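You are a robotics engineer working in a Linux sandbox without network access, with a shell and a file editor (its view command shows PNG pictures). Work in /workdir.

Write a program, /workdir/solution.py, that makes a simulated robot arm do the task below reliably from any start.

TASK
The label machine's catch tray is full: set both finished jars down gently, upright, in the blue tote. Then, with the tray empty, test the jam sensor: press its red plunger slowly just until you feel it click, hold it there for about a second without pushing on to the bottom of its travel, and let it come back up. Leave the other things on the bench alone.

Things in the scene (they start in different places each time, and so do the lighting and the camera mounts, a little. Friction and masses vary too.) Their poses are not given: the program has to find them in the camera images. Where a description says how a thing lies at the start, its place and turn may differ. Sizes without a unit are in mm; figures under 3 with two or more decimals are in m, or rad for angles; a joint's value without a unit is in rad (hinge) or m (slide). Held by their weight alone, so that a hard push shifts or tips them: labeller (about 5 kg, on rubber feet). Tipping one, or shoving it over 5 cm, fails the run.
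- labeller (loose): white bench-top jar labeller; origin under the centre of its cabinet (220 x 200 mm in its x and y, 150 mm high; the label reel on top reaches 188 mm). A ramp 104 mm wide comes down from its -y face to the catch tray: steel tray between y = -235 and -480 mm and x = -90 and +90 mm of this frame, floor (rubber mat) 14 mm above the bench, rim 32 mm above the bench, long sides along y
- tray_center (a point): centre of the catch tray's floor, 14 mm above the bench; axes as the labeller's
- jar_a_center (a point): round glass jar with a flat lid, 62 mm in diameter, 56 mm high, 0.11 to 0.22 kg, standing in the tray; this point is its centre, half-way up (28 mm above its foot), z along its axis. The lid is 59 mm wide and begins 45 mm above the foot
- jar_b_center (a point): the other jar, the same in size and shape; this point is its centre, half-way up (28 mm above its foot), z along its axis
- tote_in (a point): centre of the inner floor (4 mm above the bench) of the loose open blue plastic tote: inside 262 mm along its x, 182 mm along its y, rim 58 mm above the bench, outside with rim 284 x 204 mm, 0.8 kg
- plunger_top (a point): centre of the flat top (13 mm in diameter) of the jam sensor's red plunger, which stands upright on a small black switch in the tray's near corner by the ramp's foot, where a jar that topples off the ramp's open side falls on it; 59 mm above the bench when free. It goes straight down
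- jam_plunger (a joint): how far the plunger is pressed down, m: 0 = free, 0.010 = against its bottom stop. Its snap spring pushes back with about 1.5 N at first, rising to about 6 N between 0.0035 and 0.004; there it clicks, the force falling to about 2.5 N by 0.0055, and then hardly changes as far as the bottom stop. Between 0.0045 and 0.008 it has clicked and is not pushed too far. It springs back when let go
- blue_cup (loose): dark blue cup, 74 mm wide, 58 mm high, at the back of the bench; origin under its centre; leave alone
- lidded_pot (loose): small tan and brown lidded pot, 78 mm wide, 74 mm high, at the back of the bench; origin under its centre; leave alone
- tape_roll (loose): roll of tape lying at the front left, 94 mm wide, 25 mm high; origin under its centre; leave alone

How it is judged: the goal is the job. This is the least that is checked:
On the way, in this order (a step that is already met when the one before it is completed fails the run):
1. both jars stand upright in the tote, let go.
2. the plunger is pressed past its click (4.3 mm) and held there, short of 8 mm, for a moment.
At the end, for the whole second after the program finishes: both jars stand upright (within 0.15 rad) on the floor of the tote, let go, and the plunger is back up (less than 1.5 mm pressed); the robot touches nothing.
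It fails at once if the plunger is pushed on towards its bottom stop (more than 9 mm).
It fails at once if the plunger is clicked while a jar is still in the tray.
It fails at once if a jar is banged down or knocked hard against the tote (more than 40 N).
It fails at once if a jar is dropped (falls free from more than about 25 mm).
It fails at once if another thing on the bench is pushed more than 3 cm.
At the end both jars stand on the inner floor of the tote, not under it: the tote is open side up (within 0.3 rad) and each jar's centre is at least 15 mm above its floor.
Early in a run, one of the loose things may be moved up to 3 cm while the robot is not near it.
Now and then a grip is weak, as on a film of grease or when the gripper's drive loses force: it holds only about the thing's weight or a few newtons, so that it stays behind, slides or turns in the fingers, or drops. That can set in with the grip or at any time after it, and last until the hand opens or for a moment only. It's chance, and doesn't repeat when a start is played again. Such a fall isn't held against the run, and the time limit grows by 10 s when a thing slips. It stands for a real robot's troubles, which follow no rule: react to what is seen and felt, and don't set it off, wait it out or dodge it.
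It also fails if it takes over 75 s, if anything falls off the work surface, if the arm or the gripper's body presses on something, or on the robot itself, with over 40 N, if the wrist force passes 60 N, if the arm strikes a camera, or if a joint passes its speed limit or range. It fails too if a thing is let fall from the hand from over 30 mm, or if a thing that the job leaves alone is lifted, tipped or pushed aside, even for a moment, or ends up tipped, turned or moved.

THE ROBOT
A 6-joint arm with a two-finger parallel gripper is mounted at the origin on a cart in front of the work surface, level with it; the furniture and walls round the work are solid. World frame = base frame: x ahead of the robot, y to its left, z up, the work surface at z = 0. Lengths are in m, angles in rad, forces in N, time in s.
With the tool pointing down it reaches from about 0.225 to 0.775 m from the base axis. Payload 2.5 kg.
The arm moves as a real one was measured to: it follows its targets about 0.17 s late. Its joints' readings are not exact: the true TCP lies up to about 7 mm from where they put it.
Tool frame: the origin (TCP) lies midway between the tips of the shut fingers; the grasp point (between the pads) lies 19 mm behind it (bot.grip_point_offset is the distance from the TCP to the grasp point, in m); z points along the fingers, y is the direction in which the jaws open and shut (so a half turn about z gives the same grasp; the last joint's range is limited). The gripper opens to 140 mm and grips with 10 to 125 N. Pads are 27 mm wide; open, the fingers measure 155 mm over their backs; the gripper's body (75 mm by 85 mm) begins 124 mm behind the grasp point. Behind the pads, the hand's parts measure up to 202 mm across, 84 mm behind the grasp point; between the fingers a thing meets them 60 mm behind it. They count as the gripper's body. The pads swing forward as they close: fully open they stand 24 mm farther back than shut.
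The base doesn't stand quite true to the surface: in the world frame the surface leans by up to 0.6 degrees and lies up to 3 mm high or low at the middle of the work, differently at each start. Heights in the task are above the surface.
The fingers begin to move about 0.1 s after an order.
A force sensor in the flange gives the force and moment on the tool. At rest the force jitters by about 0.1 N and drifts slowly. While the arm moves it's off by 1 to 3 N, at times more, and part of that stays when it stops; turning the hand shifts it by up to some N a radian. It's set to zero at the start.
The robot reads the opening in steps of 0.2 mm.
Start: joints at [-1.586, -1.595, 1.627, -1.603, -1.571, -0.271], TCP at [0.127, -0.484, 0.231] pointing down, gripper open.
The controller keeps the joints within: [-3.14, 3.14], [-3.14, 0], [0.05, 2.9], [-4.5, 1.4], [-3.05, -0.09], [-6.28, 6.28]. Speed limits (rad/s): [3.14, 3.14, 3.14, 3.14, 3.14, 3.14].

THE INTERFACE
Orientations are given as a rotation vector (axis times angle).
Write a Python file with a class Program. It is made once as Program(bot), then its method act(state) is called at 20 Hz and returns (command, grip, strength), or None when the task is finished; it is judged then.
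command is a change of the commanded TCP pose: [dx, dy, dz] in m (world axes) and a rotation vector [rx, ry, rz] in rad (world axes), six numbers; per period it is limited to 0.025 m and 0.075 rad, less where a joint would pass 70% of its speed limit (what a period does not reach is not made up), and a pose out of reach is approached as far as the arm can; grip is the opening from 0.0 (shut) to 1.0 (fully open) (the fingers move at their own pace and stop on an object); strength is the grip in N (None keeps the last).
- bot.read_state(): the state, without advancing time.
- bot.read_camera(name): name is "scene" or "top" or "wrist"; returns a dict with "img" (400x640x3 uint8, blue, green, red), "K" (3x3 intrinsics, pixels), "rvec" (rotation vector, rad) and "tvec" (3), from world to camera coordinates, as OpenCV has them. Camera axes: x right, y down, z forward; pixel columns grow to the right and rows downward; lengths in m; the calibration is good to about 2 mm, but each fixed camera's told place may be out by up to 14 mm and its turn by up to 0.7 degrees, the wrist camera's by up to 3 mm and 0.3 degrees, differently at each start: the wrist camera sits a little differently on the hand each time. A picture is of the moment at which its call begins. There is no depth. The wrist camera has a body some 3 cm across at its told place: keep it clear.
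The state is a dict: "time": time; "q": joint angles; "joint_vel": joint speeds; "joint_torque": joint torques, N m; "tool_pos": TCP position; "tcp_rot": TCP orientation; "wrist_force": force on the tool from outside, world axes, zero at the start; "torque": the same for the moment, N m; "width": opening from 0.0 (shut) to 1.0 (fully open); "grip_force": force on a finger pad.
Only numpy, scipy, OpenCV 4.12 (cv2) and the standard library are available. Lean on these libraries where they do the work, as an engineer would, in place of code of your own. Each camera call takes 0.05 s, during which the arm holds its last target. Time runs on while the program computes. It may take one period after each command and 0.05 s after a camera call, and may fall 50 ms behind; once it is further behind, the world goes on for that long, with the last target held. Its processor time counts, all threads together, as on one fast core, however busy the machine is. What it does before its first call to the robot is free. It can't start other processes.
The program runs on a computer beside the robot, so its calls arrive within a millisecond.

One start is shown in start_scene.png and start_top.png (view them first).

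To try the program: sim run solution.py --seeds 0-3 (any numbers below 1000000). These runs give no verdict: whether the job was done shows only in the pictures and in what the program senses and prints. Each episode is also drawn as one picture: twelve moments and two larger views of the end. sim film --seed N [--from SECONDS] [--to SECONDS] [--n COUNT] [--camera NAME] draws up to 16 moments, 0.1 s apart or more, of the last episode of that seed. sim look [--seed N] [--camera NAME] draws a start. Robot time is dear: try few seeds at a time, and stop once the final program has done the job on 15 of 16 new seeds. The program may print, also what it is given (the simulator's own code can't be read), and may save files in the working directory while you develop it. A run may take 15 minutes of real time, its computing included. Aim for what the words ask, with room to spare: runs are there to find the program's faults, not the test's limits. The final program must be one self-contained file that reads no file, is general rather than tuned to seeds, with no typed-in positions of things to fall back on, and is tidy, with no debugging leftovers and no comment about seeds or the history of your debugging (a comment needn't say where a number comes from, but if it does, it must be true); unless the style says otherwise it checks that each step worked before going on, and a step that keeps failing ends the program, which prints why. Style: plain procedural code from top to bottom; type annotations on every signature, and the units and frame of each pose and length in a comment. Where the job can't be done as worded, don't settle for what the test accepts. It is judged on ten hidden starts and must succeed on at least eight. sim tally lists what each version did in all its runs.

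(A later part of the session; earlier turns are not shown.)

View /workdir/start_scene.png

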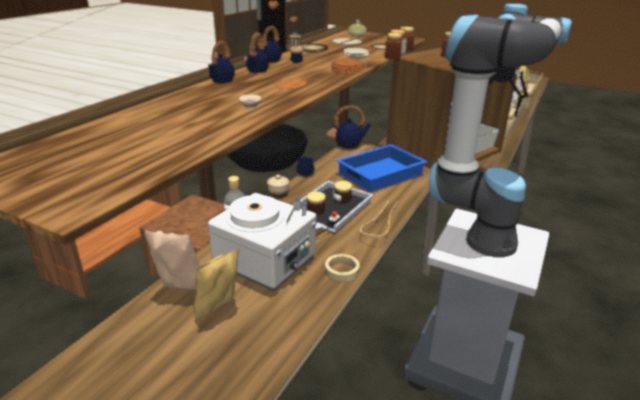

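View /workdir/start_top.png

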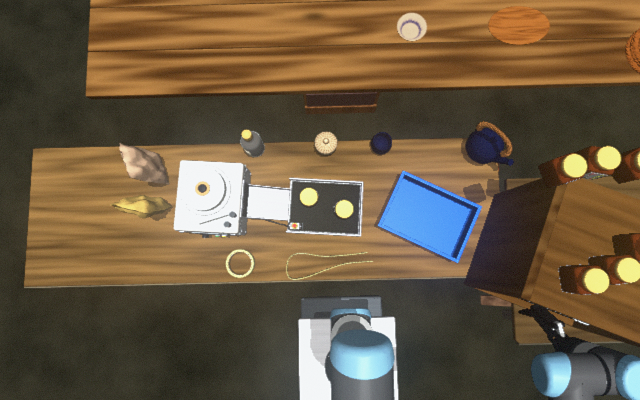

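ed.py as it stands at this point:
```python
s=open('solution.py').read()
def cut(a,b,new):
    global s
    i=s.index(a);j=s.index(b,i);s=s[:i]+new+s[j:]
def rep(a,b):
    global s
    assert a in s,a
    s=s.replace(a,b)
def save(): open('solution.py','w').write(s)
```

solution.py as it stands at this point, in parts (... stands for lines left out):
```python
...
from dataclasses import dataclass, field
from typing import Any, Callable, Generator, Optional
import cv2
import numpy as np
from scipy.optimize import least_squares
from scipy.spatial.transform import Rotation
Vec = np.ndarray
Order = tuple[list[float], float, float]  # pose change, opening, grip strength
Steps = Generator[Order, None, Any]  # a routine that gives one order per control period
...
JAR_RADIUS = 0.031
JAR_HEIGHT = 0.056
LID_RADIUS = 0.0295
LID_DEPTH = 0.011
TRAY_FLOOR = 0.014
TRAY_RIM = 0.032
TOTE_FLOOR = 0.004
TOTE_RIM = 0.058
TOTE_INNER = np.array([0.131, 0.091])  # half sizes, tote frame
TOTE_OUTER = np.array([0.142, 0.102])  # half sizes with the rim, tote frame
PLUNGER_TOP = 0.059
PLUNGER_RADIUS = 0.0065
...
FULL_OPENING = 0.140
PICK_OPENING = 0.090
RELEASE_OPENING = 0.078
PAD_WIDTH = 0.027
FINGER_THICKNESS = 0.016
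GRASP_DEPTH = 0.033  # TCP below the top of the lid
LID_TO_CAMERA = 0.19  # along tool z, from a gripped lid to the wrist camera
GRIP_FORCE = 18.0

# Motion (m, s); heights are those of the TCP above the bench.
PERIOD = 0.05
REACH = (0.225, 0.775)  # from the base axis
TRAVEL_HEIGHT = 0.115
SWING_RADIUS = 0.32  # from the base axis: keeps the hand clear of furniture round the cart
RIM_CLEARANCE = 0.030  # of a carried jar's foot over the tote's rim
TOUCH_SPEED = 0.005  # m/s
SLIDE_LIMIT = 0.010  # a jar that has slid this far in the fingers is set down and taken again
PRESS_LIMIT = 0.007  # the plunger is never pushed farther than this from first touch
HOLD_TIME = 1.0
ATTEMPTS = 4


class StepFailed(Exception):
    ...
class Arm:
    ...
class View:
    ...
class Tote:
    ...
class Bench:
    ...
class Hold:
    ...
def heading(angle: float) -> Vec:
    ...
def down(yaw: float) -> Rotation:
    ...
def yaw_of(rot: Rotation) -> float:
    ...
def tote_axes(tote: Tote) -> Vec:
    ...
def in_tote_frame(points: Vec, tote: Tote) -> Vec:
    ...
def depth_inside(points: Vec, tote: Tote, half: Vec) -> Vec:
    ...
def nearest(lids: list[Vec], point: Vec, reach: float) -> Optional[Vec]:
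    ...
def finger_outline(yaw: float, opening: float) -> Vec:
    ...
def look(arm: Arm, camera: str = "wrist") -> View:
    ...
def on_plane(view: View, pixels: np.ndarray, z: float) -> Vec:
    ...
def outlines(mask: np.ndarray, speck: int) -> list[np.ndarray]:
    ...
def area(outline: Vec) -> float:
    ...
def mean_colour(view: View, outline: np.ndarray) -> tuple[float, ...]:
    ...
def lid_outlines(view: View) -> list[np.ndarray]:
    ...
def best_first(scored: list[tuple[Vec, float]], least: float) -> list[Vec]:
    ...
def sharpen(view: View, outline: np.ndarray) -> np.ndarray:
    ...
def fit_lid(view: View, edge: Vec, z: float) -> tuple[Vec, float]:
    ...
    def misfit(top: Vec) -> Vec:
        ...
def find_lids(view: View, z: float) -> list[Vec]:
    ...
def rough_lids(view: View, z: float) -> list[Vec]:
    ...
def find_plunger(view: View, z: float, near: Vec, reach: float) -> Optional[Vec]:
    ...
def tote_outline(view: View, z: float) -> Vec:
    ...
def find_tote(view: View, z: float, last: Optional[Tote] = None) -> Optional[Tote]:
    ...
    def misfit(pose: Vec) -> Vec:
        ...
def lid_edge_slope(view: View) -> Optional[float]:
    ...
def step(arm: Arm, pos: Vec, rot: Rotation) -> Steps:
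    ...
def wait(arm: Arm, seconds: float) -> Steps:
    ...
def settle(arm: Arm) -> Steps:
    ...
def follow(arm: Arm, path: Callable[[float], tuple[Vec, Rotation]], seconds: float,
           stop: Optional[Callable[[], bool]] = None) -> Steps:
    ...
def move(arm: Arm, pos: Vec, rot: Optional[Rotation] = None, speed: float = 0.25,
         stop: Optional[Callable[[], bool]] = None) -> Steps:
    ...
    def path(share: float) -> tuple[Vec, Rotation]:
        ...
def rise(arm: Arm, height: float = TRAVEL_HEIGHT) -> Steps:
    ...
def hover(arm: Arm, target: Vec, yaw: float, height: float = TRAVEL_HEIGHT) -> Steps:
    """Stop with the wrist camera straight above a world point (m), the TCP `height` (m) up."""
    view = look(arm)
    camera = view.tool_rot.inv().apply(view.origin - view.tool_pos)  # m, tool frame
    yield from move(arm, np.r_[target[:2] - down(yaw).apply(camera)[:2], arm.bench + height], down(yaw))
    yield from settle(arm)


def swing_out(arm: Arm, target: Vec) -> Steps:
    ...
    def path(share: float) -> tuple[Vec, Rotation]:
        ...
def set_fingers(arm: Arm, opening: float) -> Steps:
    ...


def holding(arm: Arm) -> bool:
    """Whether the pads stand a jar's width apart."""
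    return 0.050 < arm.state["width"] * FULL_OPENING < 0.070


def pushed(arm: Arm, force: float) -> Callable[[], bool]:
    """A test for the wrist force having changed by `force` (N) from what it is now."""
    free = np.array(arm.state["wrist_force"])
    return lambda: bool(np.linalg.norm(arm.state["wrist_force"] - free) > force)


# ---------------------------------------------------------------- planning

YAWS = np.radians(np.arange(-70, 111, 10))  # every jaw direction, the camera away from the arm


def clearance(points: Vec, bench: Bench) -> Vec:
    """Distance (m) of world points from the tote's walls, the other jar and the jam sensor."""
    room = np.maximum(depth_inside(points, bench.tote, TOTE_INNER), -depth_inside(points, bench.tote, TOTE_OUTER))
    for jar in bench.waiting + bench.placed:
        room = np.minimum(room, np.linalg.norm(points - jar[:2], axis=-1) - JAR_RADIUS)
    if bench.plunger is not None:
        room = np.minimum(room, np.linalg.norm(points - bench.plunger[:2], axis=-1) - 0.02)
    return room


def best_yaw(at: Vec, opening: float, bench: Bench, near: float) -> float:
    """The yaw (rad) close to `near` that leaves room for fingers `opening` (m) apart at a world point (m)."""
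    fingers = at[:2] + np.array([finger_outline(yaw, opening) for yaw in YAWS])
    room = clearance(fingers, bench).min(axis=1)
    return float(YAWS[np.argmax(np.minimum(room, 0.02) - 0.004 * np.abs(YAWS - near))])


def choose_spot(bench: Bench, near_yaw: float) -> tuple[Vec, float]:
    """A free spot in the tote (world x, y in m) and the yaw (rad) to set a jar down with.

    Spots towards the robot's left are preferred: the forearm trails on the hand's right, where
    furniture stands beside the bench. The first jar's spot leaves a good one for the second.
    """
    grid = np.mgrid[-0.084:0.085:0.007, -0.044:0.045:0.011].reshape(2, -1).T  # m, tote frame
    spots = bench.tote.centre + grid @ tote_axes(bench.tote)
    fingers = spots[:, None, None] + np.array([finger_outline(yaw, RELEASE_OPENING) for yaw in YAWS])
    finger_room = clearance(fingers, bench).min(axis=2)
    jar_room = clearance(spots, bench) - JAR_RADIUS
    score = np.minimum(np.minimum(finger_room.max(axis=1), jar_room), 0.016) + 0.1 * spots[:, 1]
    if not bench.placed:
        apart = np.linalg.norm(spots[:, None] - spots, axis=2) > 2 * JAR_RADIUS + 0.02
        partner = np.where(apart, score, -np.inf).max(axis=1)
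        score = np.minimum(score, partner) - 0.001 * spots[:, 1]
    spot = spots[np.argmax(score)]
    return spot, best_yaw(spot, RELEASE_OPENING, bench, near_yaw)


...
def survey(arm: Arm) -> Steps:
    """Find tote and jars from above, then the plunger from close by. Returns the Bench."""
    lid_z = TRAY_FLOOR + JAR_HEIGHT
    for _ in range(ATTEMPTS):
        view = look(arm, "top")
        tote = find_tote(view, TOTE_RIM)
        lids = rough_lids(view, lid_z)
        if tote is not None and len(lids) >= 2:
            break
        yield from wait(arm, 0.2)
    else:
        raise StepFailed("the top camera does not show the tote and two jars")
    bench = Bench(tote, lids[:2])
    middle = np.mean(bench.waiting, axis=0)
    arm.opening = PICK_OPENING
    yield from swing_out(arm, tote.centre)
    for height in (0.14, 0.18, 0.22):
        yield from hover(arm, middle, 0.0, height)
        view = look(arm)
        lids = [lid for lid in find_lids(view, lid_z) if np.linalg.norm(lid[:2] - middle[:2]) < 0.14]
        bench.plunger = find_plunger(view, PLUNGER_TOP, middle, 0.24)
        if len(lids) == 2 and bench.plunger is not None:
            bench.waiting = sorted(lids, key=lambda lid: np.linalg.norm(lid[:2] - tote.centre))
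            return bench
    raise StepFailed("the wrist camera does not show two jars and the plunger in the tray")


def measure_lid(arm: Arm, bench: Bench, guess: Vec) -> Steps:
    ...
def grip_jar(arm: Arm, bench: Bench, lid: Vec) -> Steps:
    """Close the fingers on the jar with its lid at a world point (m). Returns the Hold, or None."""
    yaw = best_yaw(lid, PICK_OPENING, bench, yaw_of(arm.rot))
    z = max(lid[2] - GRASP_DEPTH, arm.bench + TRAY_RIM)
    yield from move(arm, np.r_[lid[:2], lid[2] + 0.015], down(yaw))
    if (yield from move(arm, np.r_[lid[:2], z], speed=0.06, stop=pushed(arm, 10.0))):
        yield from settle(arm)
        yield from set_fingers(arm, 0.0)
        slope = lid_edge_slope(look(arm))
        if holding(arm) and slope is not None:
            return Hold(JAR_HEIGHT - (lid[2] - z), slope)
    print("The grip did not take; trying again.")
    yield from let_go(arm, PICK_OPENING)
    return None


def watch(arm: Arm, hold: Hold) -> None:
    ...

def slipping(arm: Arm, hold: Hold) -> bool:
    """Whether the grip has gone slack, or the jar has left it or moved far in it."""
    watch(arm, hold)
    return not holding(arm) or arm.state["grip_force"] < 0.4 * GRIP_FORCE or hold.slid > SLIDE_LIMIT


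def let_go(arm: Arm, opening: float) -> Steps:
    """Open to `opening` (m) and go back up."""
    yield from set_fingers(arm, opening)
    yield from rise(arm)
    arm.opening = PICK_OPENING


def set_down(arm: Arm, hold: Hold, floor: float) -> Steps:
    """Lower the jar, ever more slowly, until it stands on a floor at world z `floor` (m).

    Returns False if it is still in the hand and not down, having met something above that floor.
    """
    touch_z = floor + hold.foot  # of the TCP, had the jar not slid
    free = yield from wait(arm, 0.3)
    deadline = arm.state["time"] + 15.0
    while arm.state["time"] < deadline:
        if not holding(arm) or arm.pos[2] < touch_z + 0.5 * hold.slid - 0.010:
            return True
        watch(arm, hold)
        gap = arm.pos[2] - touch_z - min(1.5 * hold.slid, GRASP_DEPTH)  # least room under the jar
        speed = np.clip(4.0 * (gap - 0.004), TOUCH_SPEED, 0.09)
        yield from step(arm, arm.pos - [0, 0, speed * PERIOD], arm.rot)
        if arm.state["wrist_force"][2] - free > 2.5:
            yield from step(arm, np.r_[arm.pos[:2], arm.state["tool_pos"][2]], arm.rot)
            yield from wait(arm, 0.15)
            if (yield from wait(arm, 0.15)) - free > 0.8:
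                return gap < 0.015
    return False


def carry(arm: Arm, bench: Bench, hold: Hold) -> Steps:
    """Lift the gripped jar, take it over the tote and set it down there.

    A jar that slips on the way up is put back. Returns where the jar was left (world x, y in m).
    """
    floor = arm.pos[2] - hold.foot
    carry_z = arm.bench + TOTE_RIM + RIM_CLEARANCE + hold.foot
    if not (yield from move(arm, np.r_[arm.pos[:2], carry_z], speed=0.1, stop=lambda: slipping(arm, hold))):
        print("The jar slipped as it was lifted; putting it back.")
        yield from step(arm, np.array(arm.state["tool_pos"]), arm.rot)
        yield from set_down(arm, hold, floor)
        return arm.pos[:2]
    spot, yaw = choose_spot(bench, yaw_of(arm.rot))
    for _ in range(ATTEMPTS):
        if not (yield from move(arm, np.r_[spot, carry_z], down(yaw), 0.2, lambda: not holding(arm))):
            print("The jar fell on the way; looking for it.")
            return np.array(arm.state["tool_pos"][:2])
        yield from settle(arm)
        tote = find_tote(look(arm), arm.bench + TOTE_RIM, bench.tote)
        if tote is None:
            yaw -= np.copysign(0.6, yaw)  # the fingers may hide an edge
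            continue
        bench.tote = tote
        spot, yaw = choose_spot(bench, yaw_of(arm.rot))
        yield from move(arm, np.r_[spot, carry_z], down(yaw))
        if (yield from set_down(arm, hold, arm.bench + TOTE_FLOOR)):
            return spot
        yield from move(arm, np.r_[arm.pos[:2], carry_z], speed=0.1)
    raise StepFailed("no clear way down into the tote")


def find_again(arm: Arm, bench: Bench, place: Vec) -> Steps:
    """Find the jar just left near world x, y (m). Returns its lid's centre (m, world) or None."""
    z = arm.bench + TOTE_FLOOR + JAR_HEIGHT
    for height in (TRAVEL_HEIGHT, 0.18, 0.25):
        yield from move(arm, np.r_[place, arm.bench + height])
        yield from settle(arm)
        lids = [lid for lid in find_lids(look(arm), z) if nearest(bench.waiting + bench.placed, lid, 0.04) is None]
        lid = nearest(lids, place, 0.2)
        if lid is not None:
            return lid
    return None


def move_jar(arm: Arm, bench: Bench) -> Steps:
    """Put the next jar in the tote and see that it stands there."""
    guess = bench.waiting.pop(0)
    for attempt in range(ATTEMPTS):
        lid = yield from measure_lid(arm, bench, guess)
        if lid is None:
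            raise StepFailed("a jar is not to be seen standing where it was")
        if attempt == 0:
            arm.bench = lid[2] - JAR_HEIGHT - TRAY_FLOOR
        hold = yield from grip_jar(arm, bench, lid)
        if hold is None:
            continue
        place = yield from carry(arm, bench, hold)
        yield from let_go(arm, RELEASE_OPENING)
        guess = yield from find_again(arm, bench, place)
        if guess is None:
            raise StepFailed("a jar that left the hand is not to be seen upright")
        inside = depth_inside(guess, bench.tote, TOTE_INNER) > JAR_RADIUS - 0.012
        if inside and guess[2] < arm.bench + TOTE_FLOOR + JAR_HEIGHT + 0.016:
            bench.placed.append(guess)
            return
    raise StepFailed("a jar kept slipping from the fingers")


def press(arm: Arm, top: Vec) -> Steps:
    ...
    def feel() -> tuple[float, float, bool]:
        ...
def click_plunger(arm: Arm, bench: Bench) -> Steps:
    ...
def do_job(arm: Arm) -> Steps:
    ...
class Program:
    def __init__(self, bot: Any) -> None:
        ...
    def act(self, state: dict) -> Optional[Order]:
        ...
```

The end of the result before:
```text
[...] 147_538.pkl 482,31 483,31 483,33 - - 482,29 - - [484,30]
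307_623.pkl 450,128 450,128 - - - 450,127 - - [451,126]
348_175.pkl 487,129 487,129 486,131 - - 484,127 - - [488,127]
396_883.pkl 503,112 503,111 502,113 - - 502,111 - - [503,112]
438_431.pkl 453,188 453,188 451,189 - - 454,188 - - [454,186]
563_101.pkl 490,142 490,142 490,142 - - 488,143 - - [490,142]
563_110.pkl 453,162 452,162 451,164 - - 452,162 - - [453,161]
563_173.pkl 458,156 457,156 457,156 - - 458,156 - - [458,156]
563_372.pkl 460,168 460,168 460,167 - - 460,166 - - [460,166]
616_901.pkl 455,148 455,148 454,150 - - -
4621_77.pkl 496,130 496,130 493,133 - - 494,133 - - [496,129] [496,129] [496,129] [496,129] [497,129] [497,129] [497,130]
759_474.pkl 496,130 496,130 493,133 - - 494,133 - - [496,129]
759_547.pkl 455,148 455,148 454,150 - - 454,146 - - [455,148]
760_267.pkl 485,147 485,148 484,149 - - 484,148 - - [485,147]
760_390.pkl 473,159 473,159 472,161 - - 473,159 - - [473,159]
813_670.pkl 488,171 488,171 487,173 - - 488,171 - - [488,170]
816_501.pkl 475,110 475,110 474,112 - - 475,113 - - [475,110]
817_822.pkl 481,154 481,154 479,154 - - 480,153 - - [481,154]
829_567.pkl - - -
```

```bash
cd /workdir; python3 - <<'E'
from ed import *
rep('''            yaw -= np.copysign(0.6, yaw)  # the fingers may hide an edge
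''','''            yaw += turn
''')
rep('''    spot, yaw = choose_spot(bench, yaw_of(arm.rot))
    for _''','''    spot, yaw = choose_spot(bench, yaw_of(arm.rot))
    turn = np.copysign(0.6, YAWS.mean() - yaw)  # for another look if the fingers hide an edge of the tote
    for _''')
save()
E
cat > inj.txt <<'E'

_Q=Program
class Program(_Q):
    n0=0;was=False;t0=None;p0=None
    def act(s,st):
        r=super().act(st)
        if r is None: return r
        held=s.arm.opening==0 and .36<st['width']<.5 and st['grip_force']>5
        if s.arm.opening>0: s.was=False
        if held and not s.was: s.was=True;s.n0+=1;s.p0=st['tool_pos'].copy();s.t0=None
        m=MODES.get(s.n0)
        if s.was and m:
            d=st['tool_pos']-s.p0
            if s.t0 is None and ((m=='stay' and s.arm.pos[2]>s.p0[2]+.002) or (m=='lift' and d[2]>.035) or (isinstance(m,float) and np.hypot(*d[:2])>m)):
                s.t0=st['time'];print('inject',m,s.t0,st['tool_pos'].round(3))
            if s.t0 is not None and (m=='stay' or st['time']<s.t0+.25): return r[0],.455,r[2]
        return r
E
run(){ (cat solution.py logwrap.txt inj.txt; echo "MODES=$2") > devi$1.py; sim run devi$1.py --seeds $1; }
run 111 "{1:'stay',3:'lift'}"; run 112 "{1:0.07,3:0.15}"; run 100 "{1:0.11}"
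```

```text
seed 111: ran (53.87 s, 0.07 s of it while the program computed)
  peaks (forces smoothed over 0.04 s; joint_speed as a share of its limit): {'wrist_N': 7.55, 'joint_speed': 0.52}
  printed:
    /workdir/d/r1799225985_266.pkl
    inject stay 6.65 [ 0.485 -0.04   0.044]
    The jar slipped as it was lifted; putting it back.
    inject lift 26.95 [0.537 0.04  0.09 ]
    The jar slipped as it was lifted; putting it back.
    Click felt 4.8 mm down after a peak of 5.9 N; held at 6.0 mm.
    Done: both jars are in the tote and the jam sensor clicked.
seed 111 drawn, picture: /workdir/pics/film_23_111.png
1 run
seed 112: stopped at 59.91 s: the program stopped with an error, or used up its computing time (59.91 s, 0.11 s of it while the program computed)
  peaks (forces smoothed over 0.04 s; joint_speed as a share of its limit): {'wrist_N': 6.22, 'joint_speed': 0.5}
  printed:
    Traceback (most recent call last):
      File "/workdir/devi112.py", line 769, in act
        r=super().act(st)
      File "/workdir/devi112.py", line 762, in act
        import pickle; pickle.dump((s.log,s.pics),open(s.name,'wb'))
                       ~~~~~~~~~~~^^^^^^^^^^^^^^^^^^^^^^^^^^^^^^^^^^
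    OSError: [Errno 27] File too large
    /workdir/d/r1799226052_522.pkl
    inject 0.07 9.2583 [ 0.508 -0.057  0.111]
    The jar fell on the way; looking for it.
    The jar slipped as it was lifted; putting it back.
    Click felt 4.9 mm down after a peak of 5.8 N; held at 6.1 mm.
    Done: both jars are in the tote and the jam sensor clicked.
seed 112 drawn, picture: /workdir/pics/film_24_112.png
1 run
seed 100: stopped at 13.18 s: the force at the wrist passed 60 N (13.18 s)
  peaks (forces smoothed over 0.04 s; joint_speed as a share of its limit): {'wrist_N': 64.16, 'joint_speed': 0.43}
  printed:
    /workdir/d/r1799226143_462.pkl
    inject 0.11 8.5 [ 0.531 -0.104  0.112]
    The jar fell on the way; looking for it.
    The grip did not take; trying again.
seed 100 drawn, picture: /workdir/pics/film_25_100.png
1 run
```

```bash
cd /workdir; rm d/r1799226052_522.pkl; sim film --seed 112 --from 9 --to 24 --n 16 --camera wrist; sim film --seed 100 --from 8.4 --to 13.2 --n 12 --camera wrist
```

```text
picture: /workdir/pics/part_0_112.png
picture: /workdir/pics/part_1_100.png
```

View /workdir/pics/part_0_112.png

View /workdir/pics/part_1_100.png

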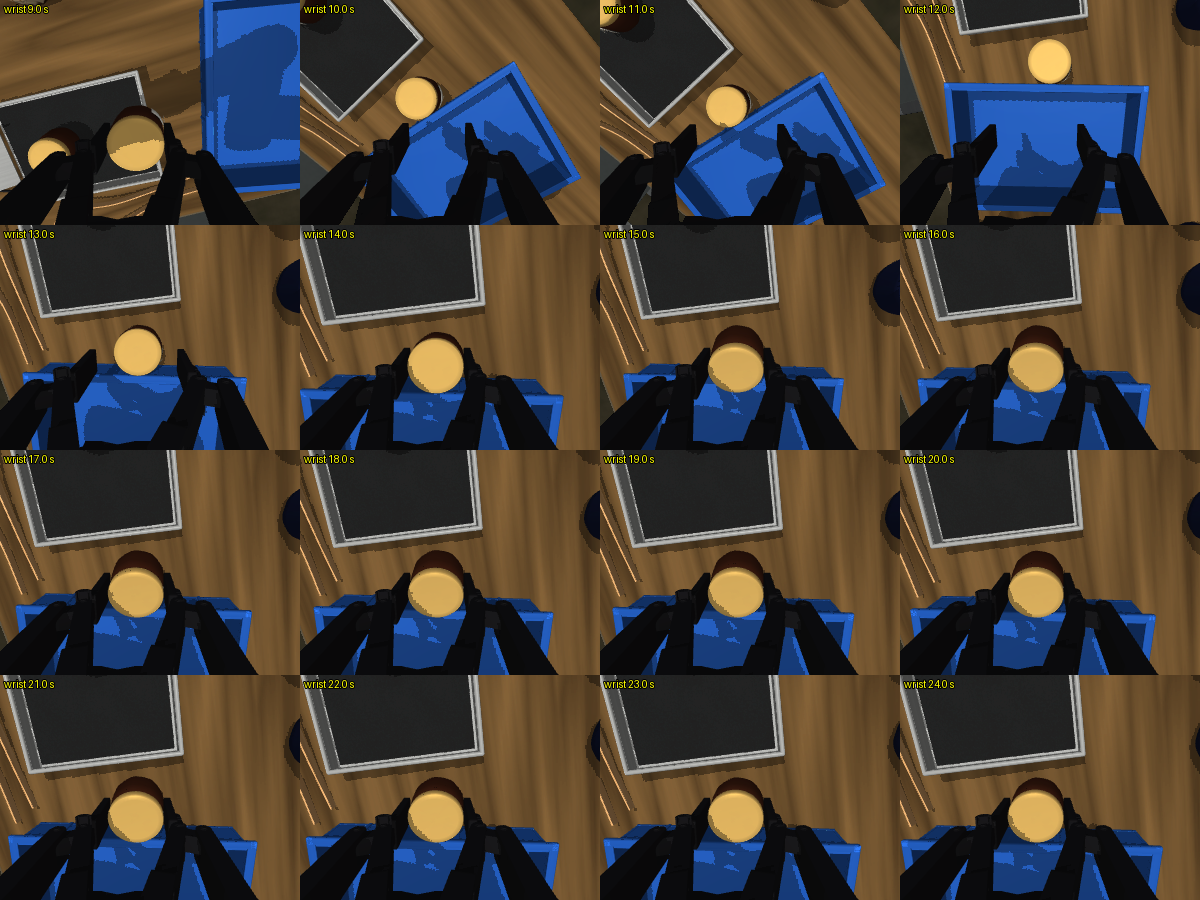

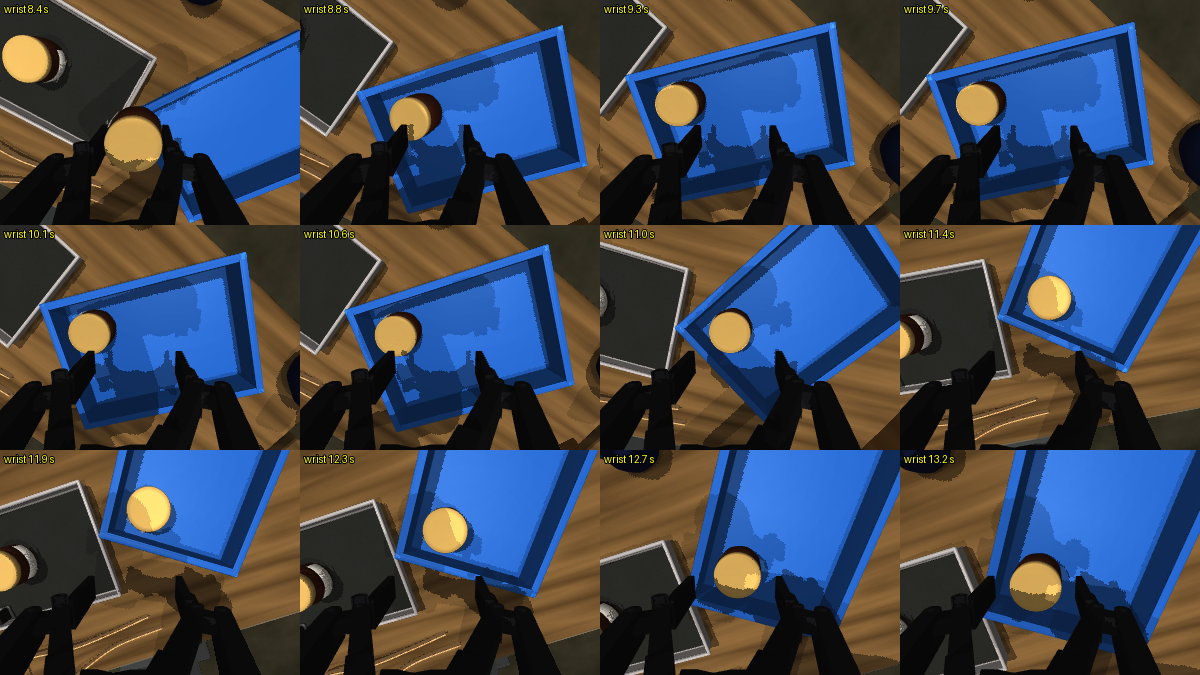

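```bash
cd /workdir; python3 - <<'E'
from ed import *
cut('def pushed','# ------','''def feel_down(arm: Arm, z: float) -> Steps:
    """Lower the open hand slowly to world z (m). Backs off and returns False if it meets something."""
    free = yield from wait(arm, 0.2)
    while arm.state["tool_pos"][2] > z + 0.001 and (arm.pos[2] > z or arm.state["joint_vel"].std() > 0.002):
        yield from step(arm, np.r_[arm.pos[:2], max(z, arm.pos[2] - 0.02 * PERIOD)], arm.rot)
        if arm.state["wrist_force"][2] - free > 4.0:
            yield from step(arm, np.r_[arm.pos[:2], arm.state["tool_pos"][2] + 0.005], arm.rot)
            return False
    return True


''')
rep('''    while arm.state["tool_pos"][2] > z + 0.001 and (arm.pos[2] > z or arm.state["joint_vel"].std() > 0.002):
''','''    for _ in range(round(((arm.pos[2] - z) / REACH_IN_SPEED + 0.3) / PERIOD)):
''')
rep('arm.pos[2] - 0.02 * PERIOD','arm.pos[2] - REACH_IN_SPEED * PERIOD')
rep('TOUCH_SPEED = 0.005  # m/s','REACH_IN_SPEED = 0.020  # m/s, of the fingers going down beside a jar\nTOUCH_SPEED = 0.005  # m/s, of a jar landing or the fingers meeting the plunger')
cut('    yield from move(arm, np.r_[lid[:2], lid[2] + 0.015]','def watch','''    yield from move(arm, np.r_[lid[:2], lid[2] + 0.025], down(yaw))
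    yield from move(arm, np.r_[lid[:2], lid[2] + 0.002])
    yield from settle(arm)
    if (yield from feel_down(arm, z)):
        yield from set_fingers(arm, 0.0)
        slope = lid_edge_slope(look(arm))
        if holding(arm) and slope is not None:
            return Hold(JAR_HEIGHT - (lid[2] - z), slope)
    print("The grip did not take.")
    return None


''')
cut('def let_go','def set_down','''def let_go(arm: Arm) -> Steps:
    """Open the fingers clear of the jar and go back up."""
    yield from set_fingers(arm, max(arm.opening, RELEASE_OPENING))
    yield from rise(arm)
    arm.opening = PICK_OPENING


''')
rep('''        if hold is None:
            continue
        place = yield from carry(arm, bench, hold)
        yield from let_go(arm, RELEASE_OPENING)
''','''        place = lid[:2] if hold is None else (yield from carry(arm, bench, hold))
        yield from let_go(arm)
''')
rep('TOUCH_SPEED, 0.09)','TOUCH_SPEED + 0.15 * hold.slid, 0.09)')
rep('''    """Find the jar just left near world x, y (m). Returns its lid's centre (m, world) or None."""''','''    """Find the jar just left near world x, y (m), and the tote if it is close by.

    Returns the centre of the jar's lid (m, world), or None.
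    """''')
rep('''        lids = [lid for lid in find_lids(look(arm), z) if nearest(bench.waiting + bench.placed, lid, 0.04) is None]
''','''        view = look(arm)
        if depth_inside(place, bench.tote, TOTE_OUTER) > -0.1:
            bench.tote = find_tote(view, arm.bench + TOTE_RIM, bench.tote) or bench.tote
        lids = [lid for lid in find_lids(view, z) if nearest(bench.waiting + bench.placed, lid, 0.04) is None]
''')
rep('''    room = np.maximum(depth_inside(points, bench.tote, TOTE_INNER), -depth_inside(points, bench.tote, TOTE_OUTER))
''','''    # Room outside the tote counts for less: from there its place is known only roughly.
    outside = -depth_inside(points, bench.tote, TOTE_OUTER) / 3
    room = np.maximum(depth_inside(points, bench.tote, TOTE_INNER), outside)
''')
rep('"""Distance (m) of world points from the tote\'s walls','"""Room (m) between world points and the tote\'s walls')
rep('a jar kept slipping from the fingers','repeated tries did not get a jar into the tote')
save()
E
run(){ (cat solution.py; cat <<'E'
_P=Program
E
cat inj.txt; echo "MODES=$2") > devi$1.py; sim run devi$1.py --seeds $1; }
run 100 "{1:0.11,2:0.13}"; run 112 "{1:0.07}";  run 113 "{1:0.03,3:0.09}"
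```

```text
seed 100: ran (47.5 s)
  peaks (forces smoothed over 0.04 s; joint_speed as a share of its limit): {'wrist_N': 6.36, 'joint_speed': 0.49}
  printed:
    inject 0.11 10.9 [ 0.533 -0.111  0.112]
    The jar fell on the way; looking for it.
    The jar slipped as it was lifted; putting it back.
    Click felt 4.9 mm down after a peak of 5.9 N; held at 6.1 mm.
    Done: both jars are in the tote and the jam sensor clicked.
seed 100 drawn, picture: /workdir/pics/film_26_100.png
1 run
seed 112: ran (26.45 s, 0.1 s of it while the program computed)
  peaks (forces smoothed over 0.04 s; joint_speed as a share of its limit): {'wrist_N': 10.51, 'joint_speed': 0.5}
  printed:
    inject 0.07 11.05 [ 0.508 -0.057  0.111]
    The jar fell on the way; looking for it.
    Stopped: no clear way down into the tote.
seed 112 drawn, picture: /workdir/pics/film_27_112.png
1 run
seed 113: ran (15.71 s, 0.06 s of it while the program computed)
  peaks (forces smoothed over 0.04 s; joint_speed as a share of its limit): {'wrist_N': 3.41, 'joint_speed': 0.41}
  printed:
    inject 0.03 10.6583 [ 0.497 -0.049  0.115]
    The jar fell on the way; looking for it.
    Stopped: a jar that left the hand is not to be seen upright.
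seed 113 drawn, picture: /workdir/pics/film_28_113.png
1 run
```

```bash
cd /workdir; sim film --seed 112 --from 11 --to 26 --n 16 --camera wrist; sim film --seed 113 --from 10.5 --to 15 --n 8 --camera wrist;  sim film --seed 100 --from 15 --to 26 --n 12 --camera wrist; python3 -c "
import cv2,glob,numpy as np,os
f=sorted(glob.glob('pics/part_*'),key=os.path.getmtime)[-3:]
cv2.imwrite('m.png',np.vstack([cv2.imread(x) for x in f]))"
```

View /workdir/m.png

```text
picture: /workdir/pics/part_2_112.png
picture: /workdir/pics/part_3_113.png
picture: /workdir/pics/part_4_100.png
```

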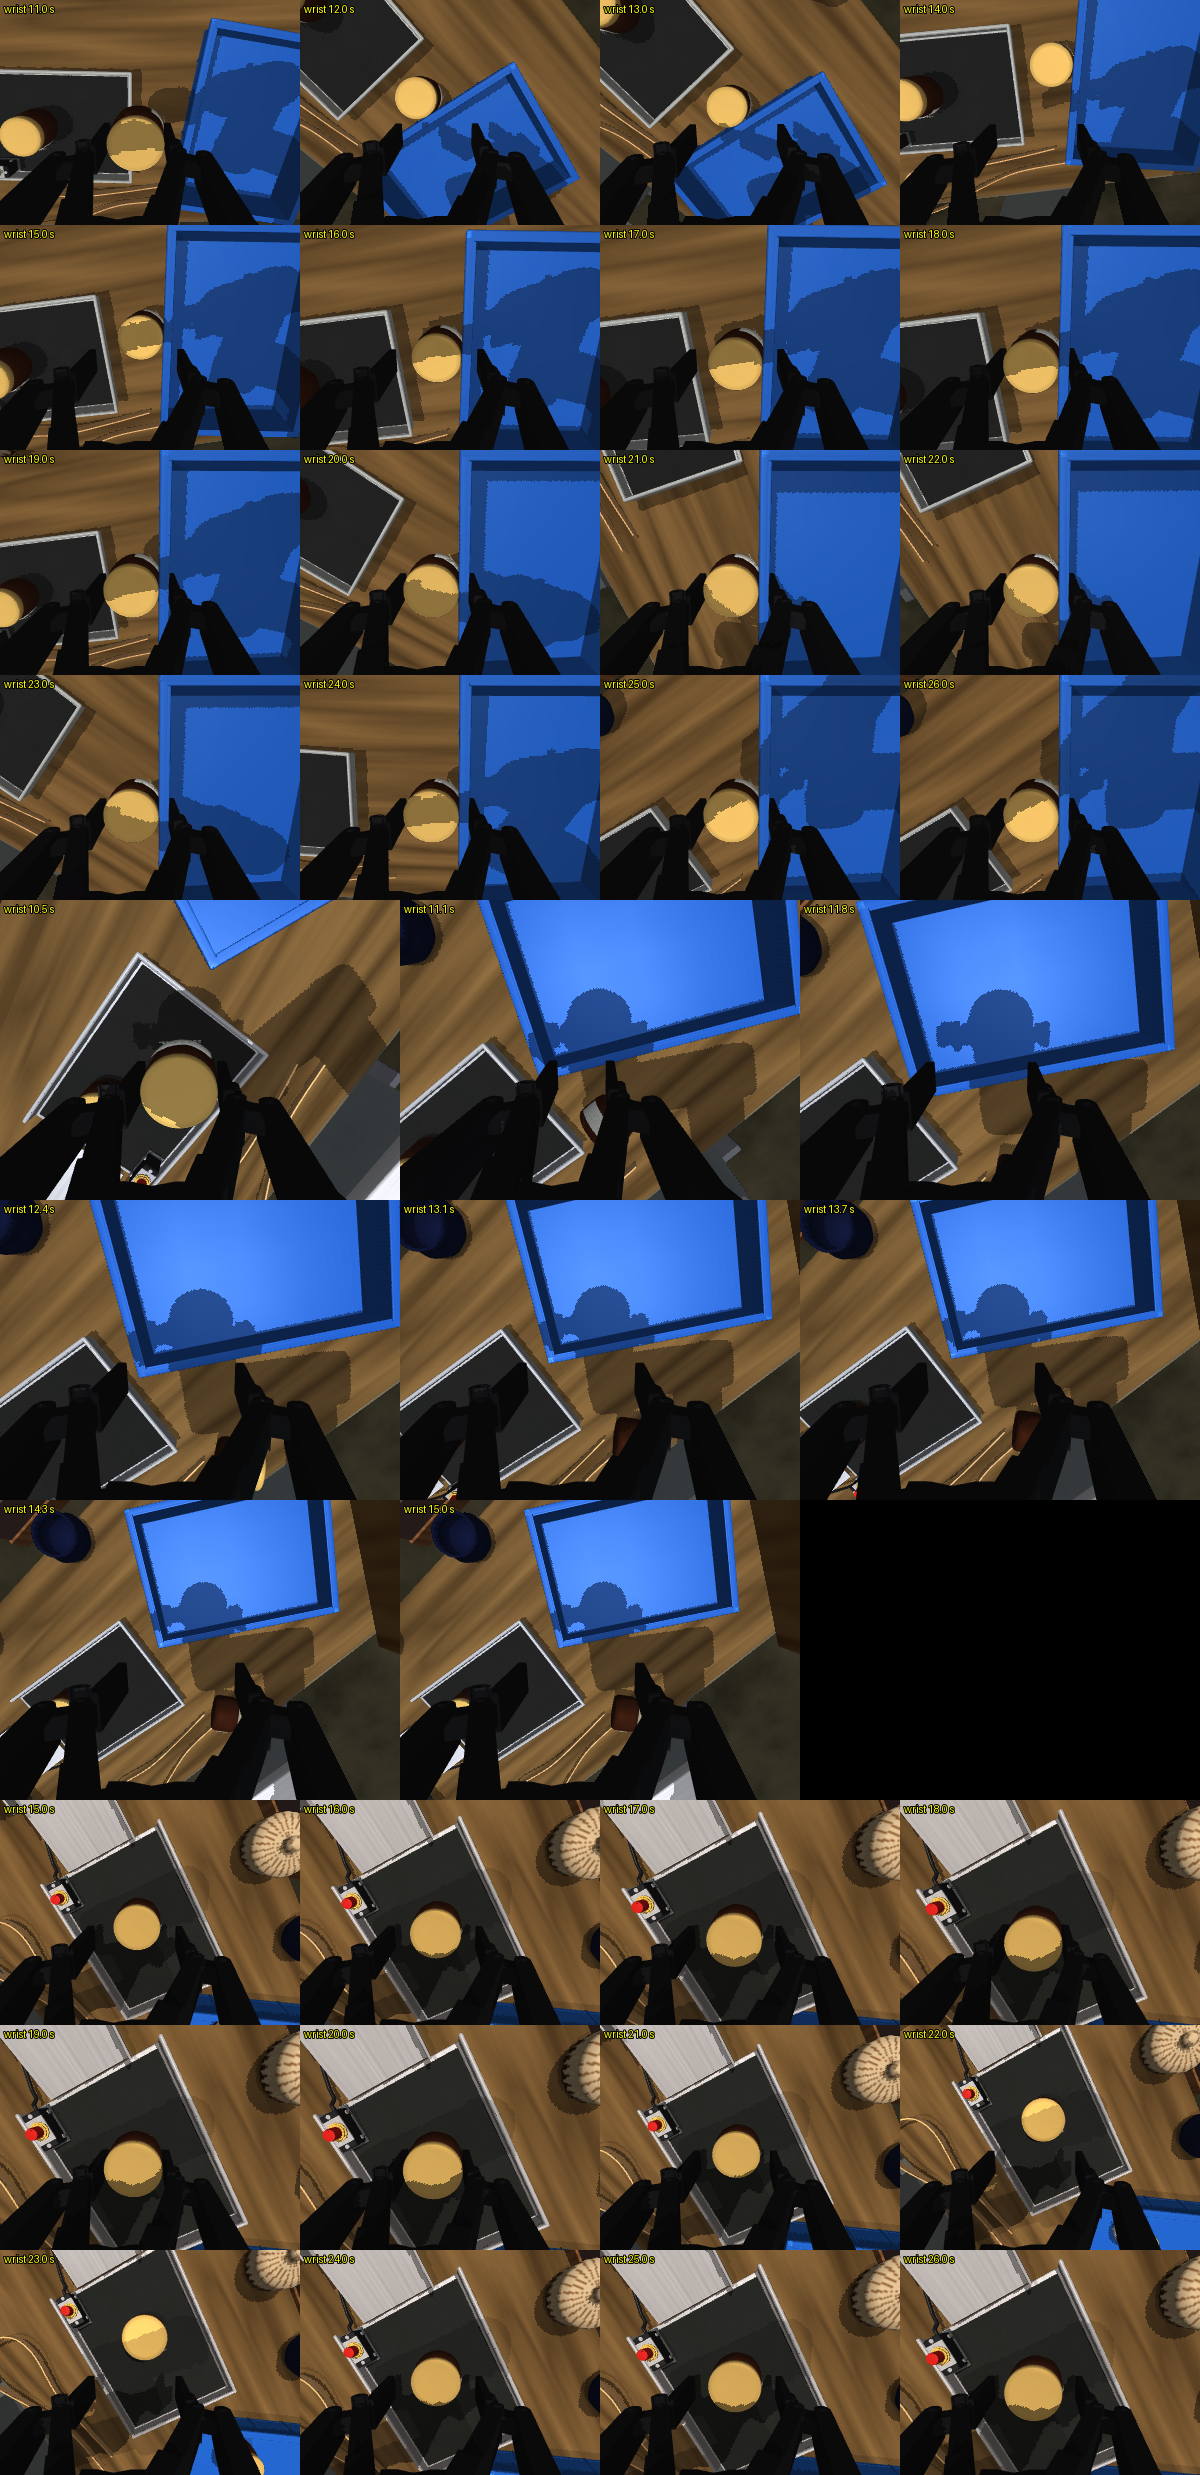

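```bash
cd /workdir; python3 - <<'E'
from ed import *
cut('def clearance','    for jar in','''def clearance(points: Vec, bench: Bench, in_tote: bool) -> Vec:
    """Room (m) round world points meant to be in or out of the tote: to its walls, jars and the jam sensor."""
    if in_tote:
        room = depth_inside(points, bench.tote, TOTE_INNER)
    else:  # this room counts for less, as the tote's place is known only roughly from outside
        room = -depth_inside(points, bench.tote, TOTE_OUTER) / 3
''')
rep('clearance(fingers, bench).min(axis=1)','clearance(fingers, bench, bool(depth_inside(at, bench.tote, TOTE_INNER) > 0)).min(axis=1)')
rep('clearance(fingers, bench).min(axis=2)','clearance(fingers, bench, True).min(axis=2)')
rep('clearance(spots, bench)','clearance(spots, bench, True)')
rep('FULL_OPENING < 0.070','FULL_OPENING < 0.066')
rep('''        yield from move(arm, np.r_[place, arm.bench + height])
        yield from settle(arm)
''','''        if height == TRAVEL_HEIGHT:
            yield from move(arm, np.r_[place, arm.bench + height])
            yield from settle(arm)
        else:  # the fingers may hide it: draw them back towards the base
            yield from hover(arm, place, np.arctan2(place[1], place[0]), height)
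''')
save()
E
run(){ (cat solution.py inj.txt; echo "MODES=$2") > devi$1.py; sim run devi$1.py --seeds $1; }
run 112 "{1:0.07}"; awk 'length>118' solution.py; python3 -m pyflakes solution.py
```

```text
seed 112: ran (60.95 s, 0.1 s of it while the program computed)
  peaks (forces smoothed over 0.04 s; joint_speed as a share of its limit): {'wrist_N': 9.27, 'joint_speed': 0.5}
  printed:
    inject 0.07 11.05 [ 0.508 -0.057  0.111]
    The jar fell on the way; looking for it.
    The jar slipped as it was lifted; putting it back.
    Click felt 4.9 mm down after a peak of 5.9 N; held at 6.1 mm.
    Done: both jars are in the tote and the jam sensor clicked.
seed 112 drawn, picture: /workdir/pics/film_29_112.png
1 run
```

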